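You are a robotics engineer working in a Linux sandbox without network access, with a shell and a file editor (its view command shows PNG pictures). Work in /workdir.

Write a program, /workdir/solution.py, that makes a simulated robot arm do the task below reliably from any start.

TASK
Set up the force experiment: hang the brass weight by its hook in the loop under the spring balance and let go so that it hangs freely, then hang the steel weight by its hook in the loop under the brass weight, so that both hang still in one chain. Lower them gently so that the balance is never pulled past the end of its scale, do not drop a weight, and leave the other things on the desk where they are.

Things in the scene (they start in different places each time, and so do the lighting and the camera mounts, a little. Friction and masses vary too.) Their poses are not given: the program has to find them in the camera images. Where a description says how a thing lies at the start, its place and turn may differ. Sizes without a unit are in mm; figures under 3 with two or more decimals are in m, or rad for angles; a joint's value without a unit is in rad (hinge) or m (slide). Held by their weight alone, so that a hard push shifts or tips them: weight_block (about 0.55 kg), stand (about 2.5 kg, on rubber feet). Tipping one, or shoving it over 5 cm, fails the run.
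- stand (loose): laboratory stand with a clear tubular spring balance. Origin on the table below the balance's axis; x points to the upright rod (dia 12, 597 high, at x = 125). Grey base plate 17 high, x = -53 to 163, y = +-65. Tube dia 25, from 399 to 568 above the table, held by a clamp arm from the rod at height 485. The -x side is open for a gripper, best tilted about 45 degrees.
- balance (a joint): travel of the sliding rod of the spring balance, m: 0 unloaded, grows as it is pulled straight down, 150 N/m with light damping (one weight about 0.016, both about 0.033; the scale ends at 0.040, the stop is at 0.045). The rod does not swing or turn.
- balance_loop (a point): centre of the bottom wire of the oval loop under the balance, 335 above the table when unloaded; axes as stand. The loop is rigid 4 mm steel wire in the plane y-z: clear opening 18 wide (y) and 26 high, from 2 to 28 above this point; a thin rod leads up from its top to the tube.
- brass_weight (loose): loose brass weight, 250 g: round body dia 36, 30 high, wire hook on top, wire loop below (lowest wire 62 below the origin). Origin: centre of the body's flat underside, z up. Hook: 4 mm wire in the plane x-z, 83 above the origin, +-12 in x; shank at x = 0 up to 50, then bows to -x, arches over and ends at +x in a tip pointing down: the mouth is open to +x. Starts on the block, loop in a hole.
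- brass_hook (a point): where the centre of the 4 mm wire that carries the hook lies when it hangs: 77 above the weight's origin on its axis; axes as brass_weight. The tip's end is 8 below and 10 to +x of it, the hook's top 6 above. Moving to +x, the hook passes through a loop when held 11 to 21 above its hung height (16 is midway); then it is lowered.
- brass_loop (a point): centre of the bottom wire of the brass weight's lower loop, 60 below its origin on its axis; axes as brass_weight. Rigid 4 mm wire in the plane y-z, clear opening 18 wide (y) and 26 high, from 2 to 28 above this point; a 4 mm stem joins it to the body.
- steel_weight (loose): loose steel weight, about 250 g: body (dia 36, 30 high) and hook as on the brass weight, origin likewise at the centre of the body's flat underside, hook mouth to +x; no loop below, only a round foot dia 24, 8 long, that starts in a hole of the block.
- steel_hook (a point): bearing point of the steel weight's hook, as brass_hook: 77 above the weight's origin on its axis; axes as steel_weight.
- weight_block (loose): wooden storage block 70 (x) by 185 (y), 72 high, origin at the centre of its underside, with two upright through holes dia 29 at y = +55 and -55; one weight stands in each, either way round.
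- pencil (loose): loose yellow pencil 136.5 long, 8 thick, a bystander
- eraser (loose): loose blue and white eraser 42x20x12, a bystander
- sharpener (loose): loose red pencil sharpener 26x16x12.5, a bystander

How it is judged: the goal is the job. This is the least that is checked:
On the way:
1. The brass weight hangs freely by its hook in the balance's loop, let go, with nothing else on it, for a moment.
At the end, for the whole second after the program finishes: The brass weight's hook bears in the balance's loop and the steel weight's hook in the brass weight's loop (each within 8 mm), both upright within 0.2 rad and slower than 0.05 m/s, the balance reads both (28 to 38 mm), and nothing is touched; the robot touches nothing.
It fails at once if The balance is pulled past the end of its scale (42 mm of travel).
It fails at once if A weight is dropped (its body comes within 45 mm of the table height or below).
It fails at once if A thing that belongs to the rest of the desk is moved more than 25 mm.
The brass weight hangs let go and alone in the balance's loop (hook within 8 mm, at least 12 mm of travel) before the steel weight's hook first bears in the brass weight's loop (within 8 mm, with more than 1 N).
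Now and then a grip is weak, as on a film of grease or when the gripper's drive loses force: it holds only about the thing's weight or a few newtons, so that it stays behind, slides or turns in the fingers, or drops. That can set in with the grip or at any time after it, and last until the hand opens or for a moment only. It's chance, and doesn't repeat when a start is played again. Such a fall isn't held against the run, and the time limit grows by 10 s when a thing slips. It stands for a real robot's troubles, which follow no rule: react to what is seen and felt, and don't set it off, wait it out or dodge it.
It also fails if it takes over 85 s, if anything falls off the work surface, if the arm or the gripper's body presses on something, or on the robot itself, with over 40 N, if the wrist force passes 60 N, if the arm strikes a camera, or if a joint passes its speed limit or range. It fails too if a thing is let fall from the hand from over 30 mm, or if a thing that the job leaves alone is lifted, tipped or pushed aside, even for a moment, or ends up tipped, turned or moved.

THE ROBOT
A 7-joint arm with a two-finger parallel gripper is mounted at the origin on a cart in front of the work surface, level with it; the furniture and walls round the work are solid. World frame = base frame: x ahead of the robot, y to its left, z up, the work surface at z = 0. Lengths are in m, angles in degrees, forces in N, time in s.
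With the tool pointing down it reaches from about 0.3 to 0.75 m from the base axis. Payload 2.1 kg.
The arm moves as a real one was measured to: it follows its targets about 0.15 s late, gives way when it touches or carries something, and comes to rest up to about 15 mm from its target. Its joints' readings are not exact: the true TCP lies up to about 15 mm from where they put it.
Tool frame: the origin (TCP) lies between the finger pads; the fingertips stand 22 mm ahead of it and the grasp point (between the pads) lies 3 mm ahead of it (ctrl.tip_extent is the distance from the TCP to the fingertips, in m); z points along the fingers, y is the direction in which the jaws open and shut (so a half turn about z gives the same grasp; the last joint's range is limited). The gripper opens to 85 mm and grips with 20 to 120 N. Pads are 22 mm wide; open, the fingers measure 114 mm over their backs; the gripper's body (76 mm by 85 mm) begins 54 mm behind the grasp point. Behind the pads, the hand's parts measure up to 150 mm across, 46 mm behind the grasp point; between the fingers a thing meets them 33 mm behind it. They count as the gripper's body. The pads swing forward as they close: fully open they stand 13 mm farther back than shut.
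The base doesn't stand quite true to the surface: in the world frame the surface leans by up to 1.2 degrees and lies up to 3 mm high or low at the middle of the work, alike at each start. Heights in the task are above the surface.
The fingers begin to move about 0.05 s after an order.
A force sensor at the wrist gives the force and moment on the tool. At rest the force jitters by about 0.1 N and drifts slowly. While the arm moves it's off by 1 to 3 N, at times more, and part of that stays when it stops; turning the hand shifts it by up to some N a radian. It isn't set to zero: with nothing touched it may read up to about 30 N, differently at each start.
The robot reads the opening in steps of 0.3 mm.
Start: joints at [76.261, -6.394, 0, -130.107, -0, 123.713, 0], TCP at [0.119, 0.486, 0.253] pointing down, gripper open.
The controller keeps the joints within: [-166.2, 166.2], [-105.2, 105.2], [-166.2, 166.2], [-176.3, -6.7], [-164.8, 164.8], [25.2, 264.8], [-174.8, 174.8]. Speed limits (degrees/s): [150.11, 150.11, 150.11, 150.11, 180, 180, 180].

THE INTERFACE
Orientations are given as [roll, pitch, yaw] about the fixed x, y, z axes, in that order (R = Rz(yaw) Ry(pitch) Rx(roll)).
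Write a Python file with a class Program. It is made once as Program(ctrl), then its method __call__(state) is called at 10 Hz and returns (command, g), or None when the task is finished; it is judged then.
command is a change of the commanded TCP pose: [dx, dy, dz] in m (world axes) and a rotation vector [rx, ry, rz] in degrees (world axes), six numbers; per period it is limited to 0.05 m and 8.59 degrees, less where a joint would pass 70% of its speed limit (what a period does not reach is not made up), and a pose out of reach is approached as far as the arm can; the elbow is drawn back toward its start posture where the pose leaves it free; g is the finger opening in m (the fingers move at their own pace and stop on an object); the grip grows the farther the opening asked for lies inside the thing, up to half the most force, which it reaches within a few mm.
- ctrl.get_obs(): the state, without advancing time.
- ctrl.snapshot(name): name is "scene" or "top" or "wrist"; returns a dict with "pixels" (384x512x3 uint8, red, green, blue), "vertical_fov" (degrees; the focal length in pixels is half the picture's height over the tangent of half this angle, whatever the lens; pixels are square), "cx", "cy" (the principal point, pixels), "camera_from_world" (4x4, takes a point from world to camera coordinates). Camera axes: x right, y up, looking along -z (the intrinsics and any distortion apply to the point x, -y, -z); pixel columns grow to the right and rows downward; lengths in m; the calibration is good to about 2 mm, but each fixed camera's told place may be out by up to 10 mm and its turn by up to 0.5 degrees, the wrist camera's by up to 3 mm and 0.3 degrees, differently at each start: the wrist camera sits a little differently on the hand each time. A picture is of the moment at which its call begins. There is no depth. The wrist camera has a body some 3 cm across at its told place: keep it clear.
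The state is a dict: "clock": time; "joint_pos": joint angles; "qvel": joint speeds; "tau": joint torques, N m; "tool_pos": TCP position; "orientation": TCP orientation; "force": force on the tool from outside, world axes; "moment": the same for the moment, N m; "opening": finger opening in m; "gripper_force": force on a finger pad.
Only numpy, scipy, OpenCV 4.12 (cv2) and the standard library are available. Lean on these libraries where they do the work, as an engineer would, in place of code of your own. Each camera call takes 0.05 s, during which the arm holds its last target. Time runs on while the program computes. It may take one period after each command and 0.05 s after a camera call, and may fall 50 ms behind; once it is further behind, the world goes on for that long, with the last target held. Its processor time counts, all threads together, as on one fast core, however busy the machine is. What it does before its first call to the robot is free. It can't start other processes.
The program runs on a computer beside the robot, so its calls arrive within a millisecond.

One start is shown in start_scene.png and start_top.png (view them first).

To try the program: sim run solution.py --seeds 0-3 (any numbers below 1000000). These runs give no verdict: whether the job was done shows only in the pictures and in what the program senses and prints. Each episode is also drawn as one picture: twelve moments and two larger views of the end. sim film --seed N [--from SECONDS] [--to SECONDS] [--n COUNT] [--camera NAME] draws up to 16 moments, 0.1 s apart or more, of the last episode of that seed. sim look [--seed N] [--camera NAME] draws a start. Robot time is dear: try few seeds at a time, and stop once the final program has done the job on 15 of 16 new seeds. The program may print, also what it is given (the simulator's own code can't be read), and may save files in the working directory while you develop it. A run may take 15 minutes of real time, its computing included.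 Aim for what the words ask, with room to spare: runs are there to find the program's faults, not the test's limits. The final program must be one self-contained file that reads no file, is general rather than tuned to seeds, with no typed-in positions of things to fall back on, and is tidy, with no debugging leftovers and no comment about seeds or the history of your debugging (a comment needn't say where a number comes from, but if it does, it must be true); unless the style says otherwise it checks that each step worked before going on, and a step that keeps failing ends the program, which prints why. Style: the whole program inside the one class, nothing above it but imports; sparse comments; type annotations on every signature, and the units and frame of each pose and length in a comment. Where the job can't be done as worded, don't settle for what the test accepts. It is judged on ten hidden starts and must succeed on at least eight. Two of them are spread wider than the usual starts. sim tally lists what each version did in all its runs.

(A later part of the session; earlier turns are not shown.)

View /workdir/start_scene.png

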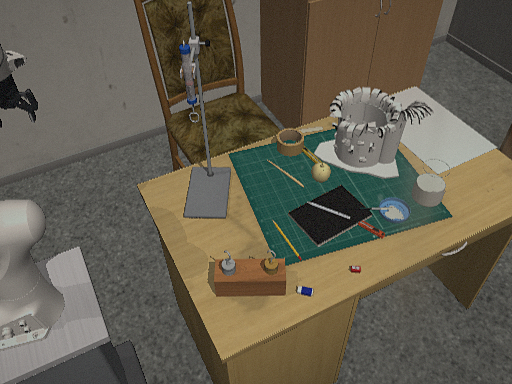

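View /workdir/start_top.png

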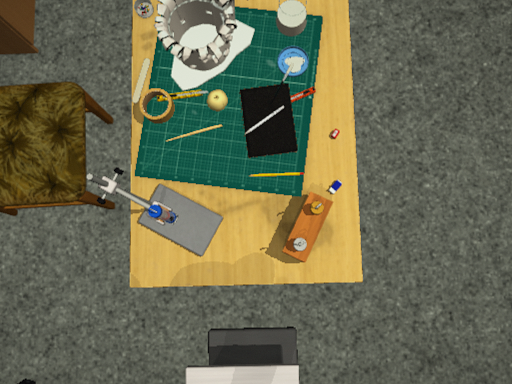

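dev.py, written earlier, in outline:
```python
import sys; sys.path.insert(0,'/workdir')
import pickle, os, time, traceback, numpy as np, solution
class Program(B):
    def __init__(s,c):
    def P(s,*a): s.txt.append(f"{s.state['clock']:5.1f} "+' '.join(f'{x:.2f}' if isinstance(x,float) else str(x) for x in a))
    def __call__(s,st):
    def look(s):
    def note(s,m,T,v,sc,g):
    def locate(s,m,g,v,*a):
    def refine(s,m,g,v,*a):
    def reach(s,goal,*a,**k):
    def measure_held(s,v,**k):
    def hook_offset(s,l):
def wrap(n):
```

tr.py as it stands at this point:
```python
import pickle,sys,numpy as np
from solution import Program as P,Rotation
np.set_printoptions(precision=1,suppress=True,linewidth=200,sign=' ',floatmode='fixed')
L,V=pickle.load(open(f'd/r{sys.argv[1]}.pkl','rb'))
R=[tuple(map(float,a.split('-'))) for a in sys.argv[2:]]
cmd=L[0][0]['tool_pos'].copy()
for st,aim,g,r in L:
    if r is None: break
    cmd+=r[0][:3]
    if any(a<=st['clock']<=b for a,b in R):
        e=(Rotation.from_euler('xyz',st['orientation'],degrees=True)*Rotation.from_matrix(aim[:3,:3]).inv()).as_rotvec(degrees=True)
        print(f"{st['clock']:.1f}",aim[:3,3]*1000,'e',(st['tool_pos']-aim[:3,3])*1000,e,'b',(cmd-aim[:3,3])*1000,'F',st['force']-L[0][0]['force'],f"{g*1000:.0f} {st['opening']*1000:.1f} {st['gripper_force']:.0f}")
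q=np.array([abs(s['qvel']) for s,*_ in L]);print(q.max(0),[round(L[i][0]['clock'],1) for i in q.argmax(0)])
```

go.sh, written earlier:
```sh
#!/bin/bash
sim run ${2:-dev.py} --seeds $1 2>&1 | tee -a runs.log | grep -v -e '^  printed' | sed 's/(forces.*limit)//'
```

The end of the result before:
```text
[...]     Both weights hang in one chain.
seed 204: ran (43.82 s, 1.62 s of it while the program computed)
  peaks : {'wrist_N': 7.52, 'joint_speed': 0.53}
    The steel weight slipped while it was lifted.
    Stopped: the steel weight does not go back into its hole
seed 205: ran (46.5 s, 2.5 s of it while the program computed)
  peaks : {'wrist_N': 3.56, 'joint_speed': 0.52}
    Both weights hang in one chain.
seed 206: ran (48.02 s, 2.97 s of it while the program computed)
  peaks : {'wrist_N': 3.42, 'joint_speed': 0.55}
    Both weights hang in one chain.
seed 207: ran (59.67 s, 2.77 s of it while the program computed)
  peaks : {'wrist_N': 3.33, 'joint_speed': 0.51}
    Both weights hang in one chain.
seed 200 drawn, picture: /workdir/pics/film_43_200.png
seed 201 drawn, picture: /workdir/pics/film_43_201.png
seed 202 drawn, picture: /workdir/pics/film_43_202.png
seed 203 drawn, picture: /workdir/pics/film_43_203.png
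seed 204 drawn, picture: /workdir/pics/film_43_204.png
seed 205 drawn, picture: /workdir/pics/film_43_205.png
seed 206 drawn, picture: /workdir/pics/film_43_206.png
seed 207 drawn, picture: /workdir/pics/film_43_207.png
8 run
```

```bash
cd /workdir; sim film --seed 204 --from 31 --to 43 --n 16 --camera wrist
```

```text
picture: /workdir/pics/part_0_204.png
```

View /workdir/pics/part_0_204.png

View /workdir/pics/film_43_204.png

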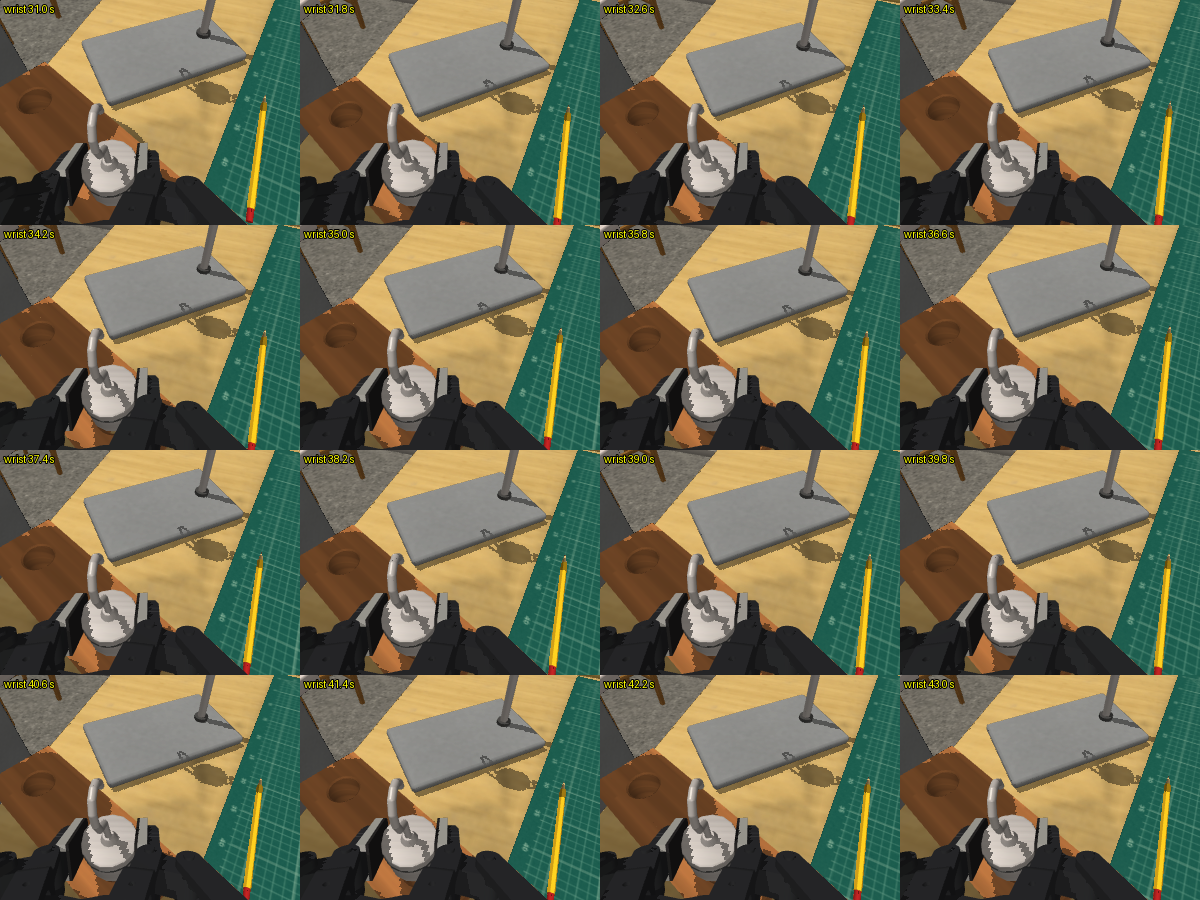

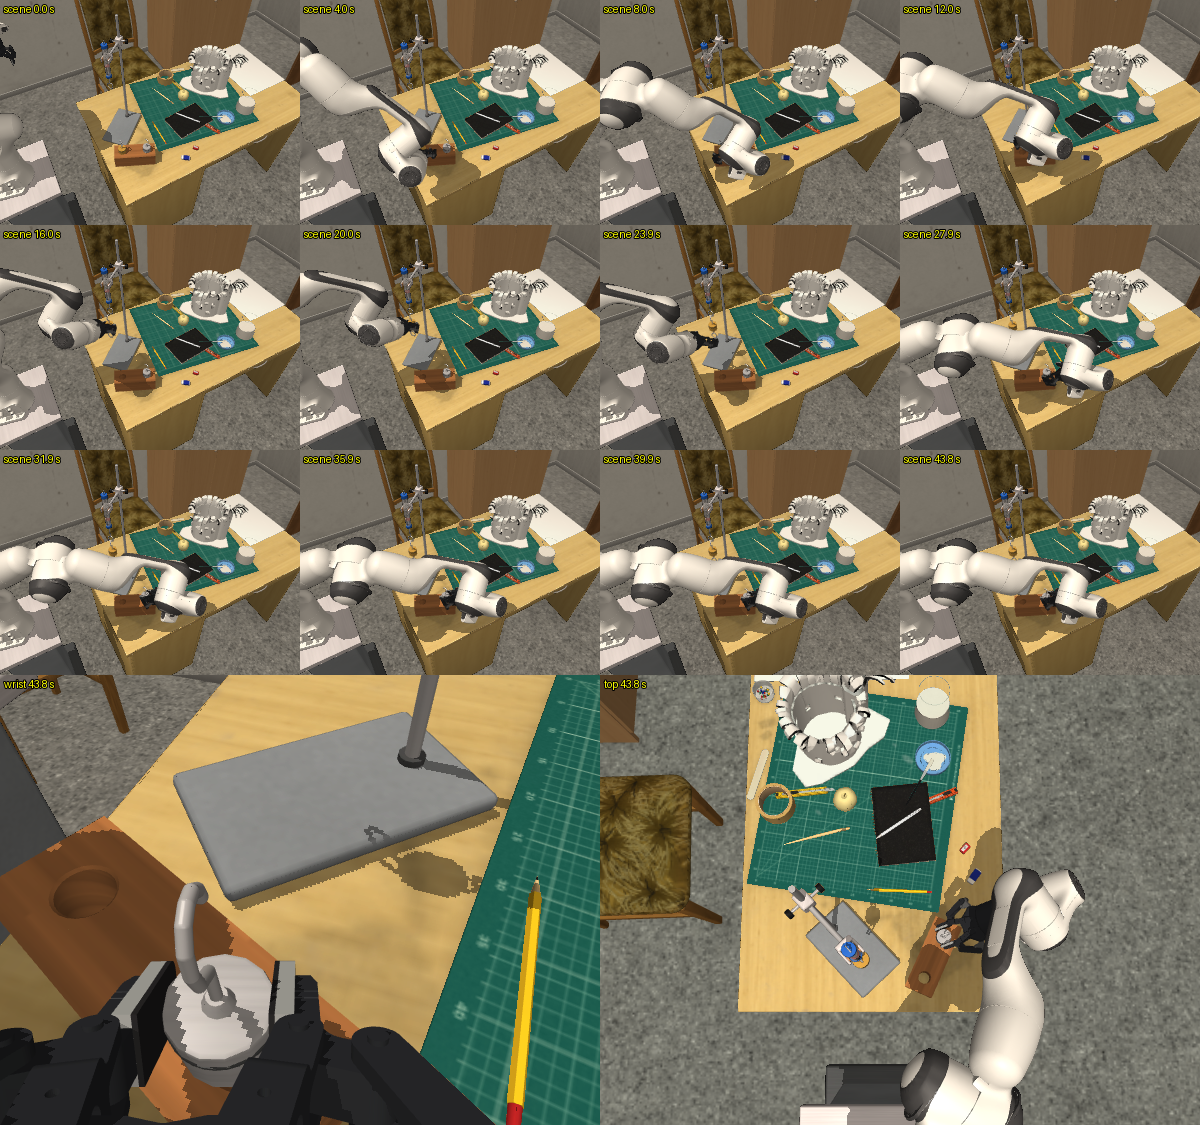

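```bash
cd /workdir; sim film --seed 204 --from 29.8 --to 32.8 --n 16 --camera wrist; cat > f3.py <<'E'
import sys; sys.path.insert(0,'/workdir')
import dev, numpy as np
class Program(dev.Program):
    "dev only: starts with the steel weight and forces put-backs after the lift"
    def run(s):
        s.aims=[s.tcp()]*2;s.watch_force();s.calibrate_wrist();s.seats=s.find_block();yield from s.swing_to_block()
        yield from s.move(s.backed(0,.04))
        for i in range(2):
            w=yield from s.find_weight('steel');h=s.grasp_headings('steel',w[:3,3]);h=h[abs(h-s.yaw(w)).argmin()]
            yield from s.grasp(w,h);seated=s.tcp()@s.held
            yield from s.lift('steel');yield from s.put_back('steel',seated)
E
./go.sh 204 f3.py; f=$(ls -t d/r*.txt|head -1); cut -c1-140 $f; b=${f#d/r}; python3 tr.py ${b%.txt} 10.5-18
```

View /workdir/pics/part_1_204.png

```text
picture: /workdir/pics/part_1_204.png
seed 204: ran (30.29 s, 0.99 s of it while the program computed)
  peaks : {'wrist_N': 3.68, 'joint_speed': 0.49}
    log 5726371
seed 204 drawn, picture: /workdir/pics/film_44_204.png
1 run
  0.0   v0 pads 0.78 [120.3 486.1 248.8] d [ 1.6  0.5 -2.1] tilt [-0.1 -0.3] yaw 76.26
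  4.4 > find_weight steel
  5.8   reach 1.40 [ 3.1 -0.4  1.5] [ 0.7 -0.7 -0.4] F [ 1.5  0.8 -2.6] q [ -34   27   -8 -109   57  108   44] g 85.10 0.00
  5.8   v1 body 0.70 [ 549.6 -194.9   67.1] d [-16.6  -0.6  -4.9] tilt [-0.1  0.2] yaw 0.00
  5.8   v1 weight 0.71 [ 549.7 -195.4   67.5] d [ 0.1 -0.5  0.4] tilt [-0.4  0.9] yaw 108.48
  5.8 < find_weight
  5.8 > grasp 109.43
  7.8   reach 1.92 [ 3.8 -1.4 -2.1] [-0.4 -0.3 -0.3] F [ 1.4  0.8 -2.7] q [-39  53   8 -65  23  78  36] g 85.10 0.00
  7.8   v2 weight 0.74 [ 550.9 -199.6   67.2] d [ 1.1 -4.2 -0.3] tilt [-0.2  1.4] yaw 108.05
  9.5   reach 1.72 [-1.4 -0.9  0.8] [-0.2 -0.1  0.1] F [ 1.1  0.5 -2.6] q [-40  52  11 -72  21  84  35] g 85.10 0.00
  9.5   v3 weight 0.76 [ 551.6 -198.9   68.1] d [0.8 0.7 0.9] tilt [-0.4  1.4] yaw 108.35
 11.4   reach 1.94 [-1.6  0.3  0.9] [-0.2  0.1  0.1] F [ 1.   0.4 -2.8] q [-41  52  12 -72  20  84  35] g 85.10 0.00
 12.4   v4 weight 0.67 [ 550.8 -199.3   68.1] d [-1.8 -0.3 -0.9] tilt [-0.4  1.6] yaw 108.39
 12.4 < grasp True
 12.4 > lift steel
 13.3   v5 weight 0.66 [ 555.3 -199.5   75. ] d [ 0. -0. -0.] tilt [-0.7  1.7] yaw 108.03
 13.7   v6 weight 0.66 [ 554.4 -200.7   90.8] d [0. 0. 0.] tilt [-0.8  1.7] yaw 108.20
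 13.7 < lift None
 13.7 > put_back steel
 15.0   reach 1.25 [ 0.5  0.1 -0.8] [-0.2  0.  -0. ] F [ 1.1  0.6 -4.6] q [-42  51  14 -72  20  83  36] g 34.20 60.40
 16.2   reach 1.20 [-0.4  0.6 -0.2] [ 0.3 -0.  -0.2] F [ 1.4  0.7 -2.6] q [-42  53  14 -72  20  84  36] g 34.20 60.60
 16.2   v7 weight 0.66 [ 550.4 -198.6   67.9] d [0. 0. 0.] tilt [-0.4  1.3] yaw 108.23
 17.5 < put_back None
 17.5 > find_weight steel
 18.9   reach 1.40 [ 2.7 -1.  -0.1] [ 0.1 -0.6  2.9] F [ 1.2  0.5 -2.7] q [ -54   29   14 -108   46  112   48] g 85.10 0.00
 18.9   v8 body 0.72 [ 548.6 -195.6   65.7] d [-17.6  -1.2  -6.3] tilt [-0.2  0.2] yaw 0.00
 18.9   v8 weight 0.73 [ 548.7 -196.2   66.3] d [ 0.1 -0.7  0.6] tilt [-0.3  1.2] yaw 108.83
 18.9 < find_weight
 18.9 > grasp 109.32
 20.9   reach 2.03 [-0.3  0.7  0.9] [ 0.1 -0.5 -0. ] F [ 1.   1.  -2.4] q [-45  53  17 -67  17  80  38] g 85.10 0.00
 20.9   v9 weight 0.75 [ 549.9 -199.8   66.8] d [ 1.2 -3.5  0.6] tilt [-0.2  1.4] yaw 108.38
 22.7   reach 1.72 [-0.5 -0.8  1. ] [-0.5  0.   0.2] F [ 1.   0.4 -2.4] q [-44  53  16 -72  17  85  37] g 85.10 0.00
 22.7   v10 weight 0.75 [ 550.5 -199.    67.7] d [0.5 0.7 0.8] tilt [-0.3  1.4] yaw 108.48
 23.8   v11 weight 0.68 [ 549.2 -199.4   67.5] d [-1.7 -1.1  0.1] tilt [-0.5  1.5] yaw 108.27
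 23.8 < grasp True
 23.8 > lift steel
 24.6   v12 weight 0.68 [ 550.4 -200.2   77.8] d [0. 0. 0.] tilt [-0.9  2. ] yaw 108.29
 25.1   v13 weight 0.67 [ 549.  -199.3   89.1] d [0. 0. 0.] tilt [-0.9  1.7] yaw 108.40
 25.1 < lift None
 25.1 > put_back steel
 26.4   reach 1.35 [-0.4  0.1  0.8] [-0.1  0.2 -0.1] F [ 1.2  0.4 -5.1] q [-43  51  15 -73  19  84  37] g 34.20 60.20
 27.6   reach 1.20 [0.7 0.3 0.2] [ 0.2 -0.1 -0.2] F [ 1.5  0.7 -4.6] q [-43  53  15 -73  19  85  36] g 34.20 60.30
 27.6   v14 weight 0.68 [ 550.  -199.    67.8] d [ 0. -0. -0.] tilt [-0.6  1.3] yaw 108.12
 29.0 < put_back None
 29.0 END
10.5 [ 553.7 -204.7   94.2] e [-1.9  1.6  0.1] [ 0.2 -0.0  0.0] b [-1.6  1.7  2.0] F [ 0.3  0.3  0.1] 85 85.1 0
10.6 [ 553.7 -204.7   94.2] e [-1.9  1.4  0.3] [ 0.2 -0.0 -0.1] b [-1.4  1.0  1.7] F [ 0.2  0.3  0.3] 85 85.1 0
10.7 [ 553.7 -204.7   94.2] e [-1.9  1.4  0.4] [ 0.2  0.0 -0.1] b [-1.4  0.3  1.3] F [ 0.3  0.2  0.5] 85 85.1 0
10.8 [ 553.7 -204.7   94.2] e [-1.9  1.3  0.5] [ 0.2  0.0 -0.2] b [-1.4 -0.5  0.8] F [ 0.4  0.2  0.2] 85 85.1 0
10.9 [ 553.7 -204.7   94.2] e [-2.1  1.1  0.3] [ 0.1  0.1 -0.1] b [-0.8 -0.7  0.8] F [ 0.2  0.1  0.1] 85 85.1 0
11.0 [ 553.7 -204.7   94.2] e [-2.5  0.8  0.0] [ 0.0  0.1 -0.1] b [-0.2 -0.9  0.7] F [-0.1  0.3  0.1] 85 85.1 0
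11.1 [ 553.7 -204.7   94.2] e [-2.7  0.6 -0.1] [-0.1  0.2  0.0] b [ 0.5 -1.1  0.8] F [ 0.1  0.2  0.1] 85 85.1 0
11.2 [ 553.7 -204.7   94.2] e [-2.5  0.5  0.1] [-0.1  0.2  0.0] b [ 1.1 -1.2  0.7] F [ 0.2  0.2 -0.0] 85 85.1 0
11.3 [ 553.7 -204.7   94.2] e [-2.1  0.4  0.5] [-0.2  0.1  0.1] b [ 1.9 -1.1  0.8] F [-0.2  0.2 -0.1] 85 85.1 0
11.4 [ 553.7 -204.7   94.2] e [-1.6  0.3  0.9] [-0.2  0.1  0.1] b [ 1.9 -1.1  0.8] F [-0.0  0.0 -0.0] 74 85.1 0
11.5 [ 553.7 -204.7   94.2] e [-1.2  0.3  1.3] [-0.2  0.0  0.0] b [ 1.9 -1.1  0.8] F [ 0.1  0.1  0.2] 64 79.3 0
11.6 [ 553.7 -204.7   94.2] e [-1.1  0.3  1.5] [-0.2  0.0  0.0] b [ 1.9 -1.1  0.8] F [ 0.0  0.3  0.3] 53 68.5 0
11.7 [ 553.7 -204.7   94.2] e [-1.1  0.3  1.5] [-0.2  0.0  0.0] b [ 1.9 -1.1  0.8] F [-0.1  0.2  0.1] 42 57.6 0
11.8 [ 553.7 -204.7   94.2] e [-1.1  0.3  1.4] [-0.2  0.0  0.0] b [ 1.9 -1.1  0.8] F [-0.0  0.2 -0.0] 38 46.8 0
11.9 [ 553.7 -204.7   94.2] e [-1.1  0.4  1.4] [-0.2  0.0  0.0] b [ 1.9 -1.1  0.8] F [ 1.0  0.3 -0.0] 34 38.3 0
12.0 [ 553.7 -204.7   94.2] e [-0.8  0.4  1.6] [-0.2 -0.0  0.0] b [ 1.9 -1.1  0.8] F [-0.5  0.5  1.0] 30 34.9 34
12.1 [ 553.7 -204.7   94.2] e [-0.7  0.3  1.8] [-0.2 -0.0  0.0] b [ 1.9 -1.1  0.8] F [ 0.2  0.4  0.3] 26 34.2 60
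12.2 [ 553.7 -204.7   94.2] e [-0.7  0.3  1.8] [-0.2 -0.0  0.0] b [ 1.9 -1.1  0.8] F [ 0.2  0.2  0.7] 26 34.2 61
12.3 [ 553.7 -204.7   94.2] e [-0.7  0.3  1.8] [-0.2 -0.0  0.0] b [ 1.9 -1.1  0.8] F [ 0.1  0.2  0.4] 26 34.2 61
12.4 [ 553.6 -204.7   94.9] e [-0.7  0.3  1.1] [-0.2 -0.0  0.0] b [ 2.2 -1.1  0.4] F [ 0.3  0.0  0.5] 26 34.2 61
12.6 [ 553.6 -204.7   96.8] e [-0.6  0.2 -0.8] [-0.1 -0.0  0.0] b [ 3.4 -1.7  2.7] F [ 0.6  0.0  0.2] 26 34.2 61
12.7 [ 553.4 -204.6   99.5] e [-0.4  0.2 -3.5] [-0.1 -0.0 -0.0] b [ 4.4 -1.9  4.3] F [-0.2  0.5 -0.5] 26 34.2 61
12.8 [ 553.3 -204.6  102.6] e [-0.1 -0.2 -6.3] [-0.1 -0.1  0.0] b [ 2.9 -0.0  2.9] F [-0.3  0.6 -2.9] 26 34.2 60
12.9 [ 553.2 -204.5  105.7] e [ 1.7 -1.0 -7.9] [-0.2 -0.2 -0.0] b [ 3.0  0.6  3.7] F [ 0.3 -0.2 -2.2] 26 34.2 60
13.0 [ 553.1 -204.5  108.4] e [ 3.0 -1.1 -9.3] [-0.3 -0.3 -0.1] b [ 2.3  0.9  4.5] F [-1.5  0.8 -1.8] 26 34.2 60
13.1 [ 553.0 -204.4  110.3] e [  3.5  -0.5 -10.7] [-0.2 -0.3 -0.2] b [ 1.4  1.0  6.1] F [-1.9  1.0 -2.4] 26 34.2 60
13.2 [ 553.0 -204.4  111.0] e [  4.1  -0.2 -10.5] [-0.1 -0.3 -0.3] b [ 0.3  0.9  8.0] F [-1.7  0.9 -3.2] 26 34.2 60
13.3 [ 553.0 -204.4  112.7] e [ 4.3 -0.2 -9.7] [-0.1 -0.3 -0.4] b [-0.8  0.9  9.8] F [-0.9  1.2 -2.6] 26 34.2 60
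13.4 [ 553.0 -204.4  116.5] e [ 5.5 -1.4 -8.1] [-0.3 -0.6 -0.4] b [-2.1  1.4 10.5] F [ 0.3  0.0 -2.3] 26 34.2 60
13.5 [ 553.0 -204.4  120.3] e [ 5.3 -1.9 -8.8] [-0.4 -0.7 -0.4] b [-3.3  1.9 10.8] F [ 0.2 -0.1 -2.4] 26 34.2 60
13.6 [ 553.0 -204.4  122.0] e [ 4.4 -1.8 -7.2] [-0.3 -0.5 -0.3] b [-4.4  2.4 11.3] F [-0.2  0.2 -2.6] 26 34.2 60
13.7 [ 553.0 -204.4  121.2] e [ 3.4 -1.4 -2.5] [-0.1 -0.4 -0.2] b [-5.4  2.6  9.4] F [-0.0  0.8 -2.5] 26 34.2 60
13.9 [ 553.0 -204.4  119.4] e [ 2.4 -1.2  4.4] [-0.1 -0.2 -0.1] b [-5.4  2.2  5.5] F [ 0.0  0.3 -1.9] 26 34.2 60
14.0 [ 553.0 -204.4  117.0] e [ 2.1 -1.2  7.1] [-0.1 -0.2 -0.0] b [-4.8  1.1  3.8] F [-0.1  0.2 -2.1] 26 34.2 60
14.1 [ 553.0 -204.4  114.6] e [ 0.3 -0.5  8.0] [ 0.0  0.1  0.0] b [-5.2  0.9  2.8] F [-0.0  0.1 -1.5] 26 34.2 60
14.2 [ 553.0 -204.4  112.7] e [-2.2  0.1  7.4] [ 0.1  0.5  0.1] b [-4.9  0.7  1.9] F [ 0.3  0.6 -2.1] 26 34.2 60
14.3 [ 553.0 -204.4  112.0] e [-3.9  0.4  5.5] [ 0.2  0.8  0.2] b [-3.7  0.2  1.4] F [-0.0  0.5 -2.3] 26 34.2 60
14.4 [ 553.0 -204.4  112.0] e [-4.8  0.6  3.1] [ 0.2  1.0  0.3] b [-2.2 -0.2  1.1] F [-0.1  0.6 -1.8] 26 34.2 60
14.5 [ 553.0 -204.4  112.0] e [-4.6  0.5  1.0] [ 0.2  1.0  0.2] b [-0.2 -0.2  1.5] F [ 0.3  0.3 -2.3] 26 34.2 60
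14.6 [ 553.0 -204.4  112.0] e [-3.7 -0.0 -0.0] [ 0.1  0.8  0.0] b [ 1.5 -0.1  2.1] F [-0.1  0.3 -2.5] 26 34.2 60
14.7 [ 553.0 -204.4  112.0] e [-2.7 -0.6 -0.5] [-0.1  0.6 -0.0] b [ 2.8  0.1  2.8] F [-0.2  0.7 -1.9] 26 34.2 60
14.8 [ 553.0 -204.4  112.0] e [-1.4 -0.6 -0.7] [-0.2  0.4 -0.1] b [ 3.7  0.4  3.3] F [-0.1  0.4 -2.1] 26 34.2 60
14.9 [ 553.0 -204.4  112.0] e [-0.3 -0.3 -0.8] [-0.2  0.2 -0.1] b [ 3.7  0.5  3.5] F [ 0.0  0.3 -1.9] 26 34.2 60
15.0 [ 553.0 -204.4  111.6] e [ 0.5  0.1 -0.4] [-0.2  0.0 -0.0] b [ 3.6  0.5  3.7] F [ 0.1  0.2 -1.8] 26 34.2 60
15.1 [ 553.0 -204.4  110.6] e [ 0.8  0.2  0.6] [-0.2 -0.1  0.0] b [ 3.4  0.4  3.9] F [-0.0  0.2 -2.3] 26 34.2 60
15.2 [ 553.0 -204.4  109.1] e [ 0.7  0.2  2.2] [-0.2 -0.1  0.1] b [ 3.2  0.4  4.0] F [-0.0  0.3 -2.3] 26 34.2 60
15.3 [ 553.0 -204.4  107.2] e [ 0.7  0.1  4.1] [-0.2 -0.1  0.1] b [ 3.0  0.3  3.8] F [ 0.2  0.3 -2.2] 26 34.2 60
15.4 [ 553.0 -204.4  105.1] e [ 0.6 -0.2  6.2] [-0.2 -0.2  0.1] b [ 2.6  0.1  3.1] F [-0.0  0.3 -2.3] 26 34.2 60
15.5 [ 553.0 -204.4  102.9] e [ 0.5 -0.3  7.9] [-0.2 -0.2  0.0] b [ 2.3 -0.0  2.0] F [-0.0  0.4 -2.1] 26 34.2 60
15.6 [ 553.0 -204.4  100.8] e [ 0.4 -0.3  8.2] [-0.1 -0.2  0.0] b [ 1.8 -0.3  0.8] F [-0.0  0.4 -2.1] 26 34.2 60
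15.7 [ 553.0 -204.4   98.9] e [ 0.2 -0.0  6.9] [-0.0 -0.1 -0.0] b [ 1.4 -0.7 -0.2] F [ 0.1  0.5 -2.3] 26 34.2 60
15.8 [ 553.0 -204.4   97.4] e [-0.0  0.3  4.7] [ 0.1 -0.1 -0.1] b [ 0.9 -1.2 -0.8] F [ 0.1  0.2 -1.8] 26 34.2 60
15.9 [ 553.0 -204.4   96.3] e [-0.2  0.6  2.3] [ 0.2 -0.0 -0.1] b [ 0.6 -1.7 -1.0] F [-0.1  0.2 -1.8] 26 34.2 60
16.0 [ 553.0 -204.4   96.0] e [-0.4  0.7  0.2] [ 0.3 -0.0 -0.1] b [ 0.7 -1.9 -0.7] F [ 0.5  0.2 -2.6] 26 34.2 60
16.1 [ 553.0 -204.4   96.0] e [-0.4  0.6 -0.2] [ 0.3 -0.0 -0.2] b [ 0.7 -1.9 -0.5] F [ 0.5  0.5  0.2] 26 34.2 61
16.2 [ 553.0 -204.4   96.0] e [-0.4  0.6 -0.2] [ 0.3 -0.0 -0.2] b [ 0.7 -1.9 -0.5] F [ 0.4  0.3  0.2] 38 34.2 61
16.3 [ 553.0 -204.4   96.0] e [-0.5  0.5 -0.2] [ 0.2 -0.0 -0.2] b [ 0.7 -1.9 -0.5] F [ 0.6 -0.2 -0.1] 50 37.6 0
16.4 [ 553.0 -204.4   96.0] e [-0.4  0.4 -0.1] [ 0.2 -0.0 -0.2] b [ 0.7 -1.9 -0.5] F [ 0.3  0.1  0.3] 61 43.7 0
16.5 [ 553.0 -204.4   96.0] e [-0.4  0.4 -0.1] [ 0.2 -0.0 -0.2] b [ 0.7 -1.9 -0.5] F [ 0.3  0.1  0.2] 73 55.6 0
16.6 [ 553.0 -204.4   96.0] e [-0.3  0.4 -0.1] [ 0.2 -0.0 -0.2] b [ 0.7 -1.9 -0.5] F [ 0.1  0.1  0.2] 85 67.1 0
16.7 [ 553.4 -205.6   98.1] e [-0.8  1.6 -2.3] [ 0.2 -0.0 -0.2] b [-2.8  0.4  1.2] F [ 0.2  0.3  0.4] 85 78.6 0
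16.8 [ 554.5 -208.8  103.8] e [-1.9  4.8 -7.9] [ 0.2 -0.0 -0.2] b [-2.8  0.4  1.2] F [ 0.2  0.2  0.2] 85 85.1 0
16.9 [ 556.1 -213.4  111.8] e [ -3.4   9.2 -15.8] [ 0.2 -0.1 -0.2] b [-2.8  0.4  1.2] F [ 0.2  0.2 -0.2] 85 85.1 0
17.0 [ 558.0 -218.6  121.0] e [ -3.7  12.9 -23.4] [ 0.1 -0.3 -0.2] b [-2.8  0.4  1.2] F [ 0.7  0.4 -0.3] 85 85.1 0
17.1 [ 559.8 -223.8  130.2] e [ -3.6  14.5 -26.8] [-0.0 -0.6 -0.2] b [-2.8  0.4  1.2] F [-0.4  0.5 -0.5] 85 85.1 0
17.2 [ 561.4 -228.3  138.2] e [ -3.5  13.8 -25.1] [-0.0 -0.9 -0.2] b [-2.8  0.4  1.2] F [ 0.9  1.0  0.0] 85 85.1 0
17.3 [ 562.5 -231.5  143.8] e [ -3.2  11.1 -19.6] [-0.1 -1.0 -0.2] b [-2.8  0.4  1.2] F [ 1.4  0.4 -0.1] 85 85.1 0
17.4 [ 562.9 -232.7  146.0] e [ -2.5   7.2 -11.2] [-0.1 -1.1 -0.2] b [-2.8  0.4  1.2] F [ 0.9 -0.3 -0.2] 85 85.1 0
17.5 [ 562.5 -233.0  145.9] e [-1.3  3.7 -2.9] [-0.2 -1.1  0.6] b [ 2.5  0.6  3.6] F [ 0.6 -0.1  0.9] 85 85.1 0
17.6 [ 561.3 -233.6  145.7] e [ 0.7  2.2  1.4] [-0.3 -1.1  2.9] b [ 2.5  0.6  3.6] F [-0.1  0.2  0.7] 85 85.1 0
17.7 [ 559.5 -234.6  145.4] e [ 3.4  2.0  2.1] [-0.5 -1.1  6.1] b [ 2.5  0.6  3.6] F [ 0.6  0.7  0.3] 85 85.1 0
17.8 [ 557.1 -235.9  145.1] e [ 5.1  1.6  2.5] [-0.6 -0.6  9.9] b [ 2.5  0.6  3.6] F [ 0.1  1.2  0.3] 85 85.1 0
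17.9 [ 554.5 -237.4  144.7] e [ 9.1  0.1  1.3] [-0.5 -0.5 13.0] b [ 2.5  0.6  3.6] F [ 0.5  0.3  0.8] 85 85.1 0
[ 41.7  72.3  37.8  59.3  86.3  44.7  42.0] [1.4, 3.4, 3.1, 18.3, 3.3, 18.4, 3.3]
```

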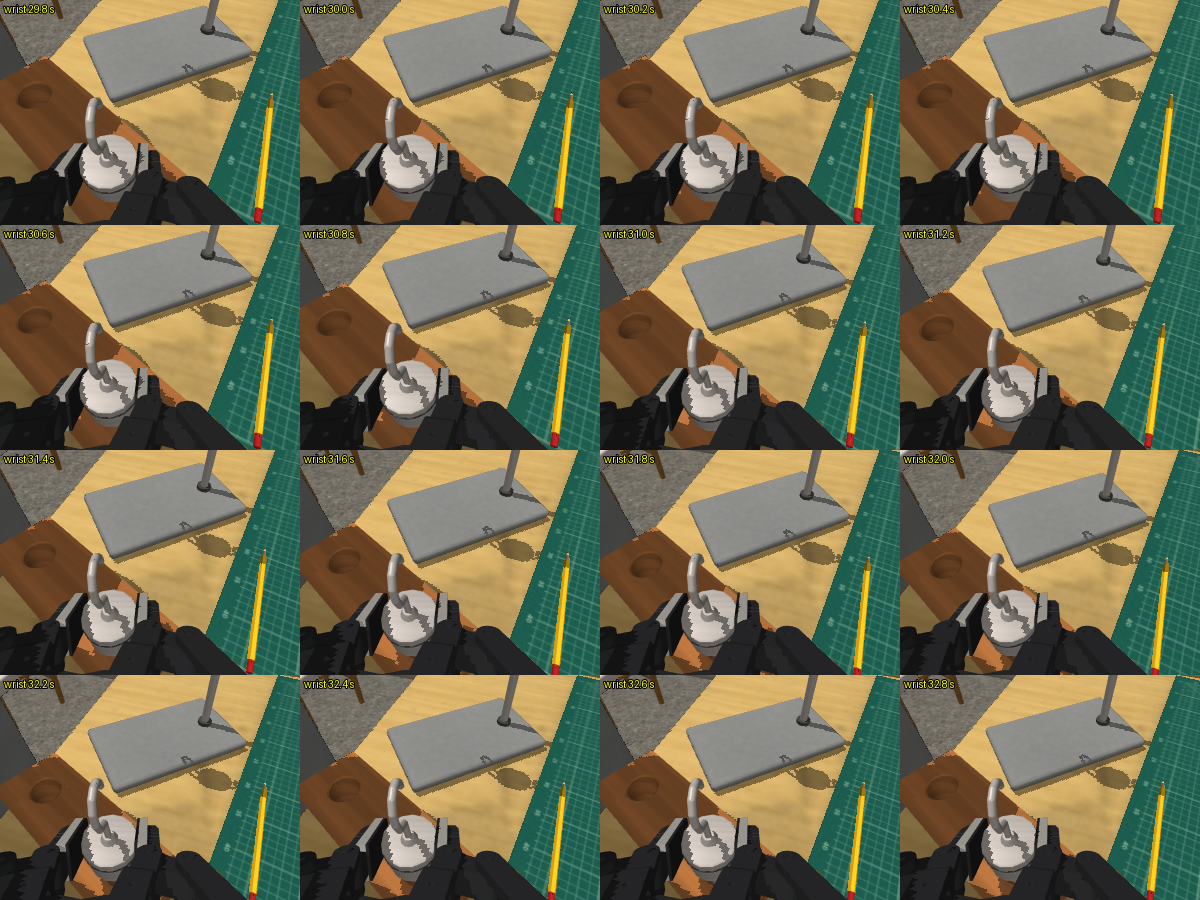

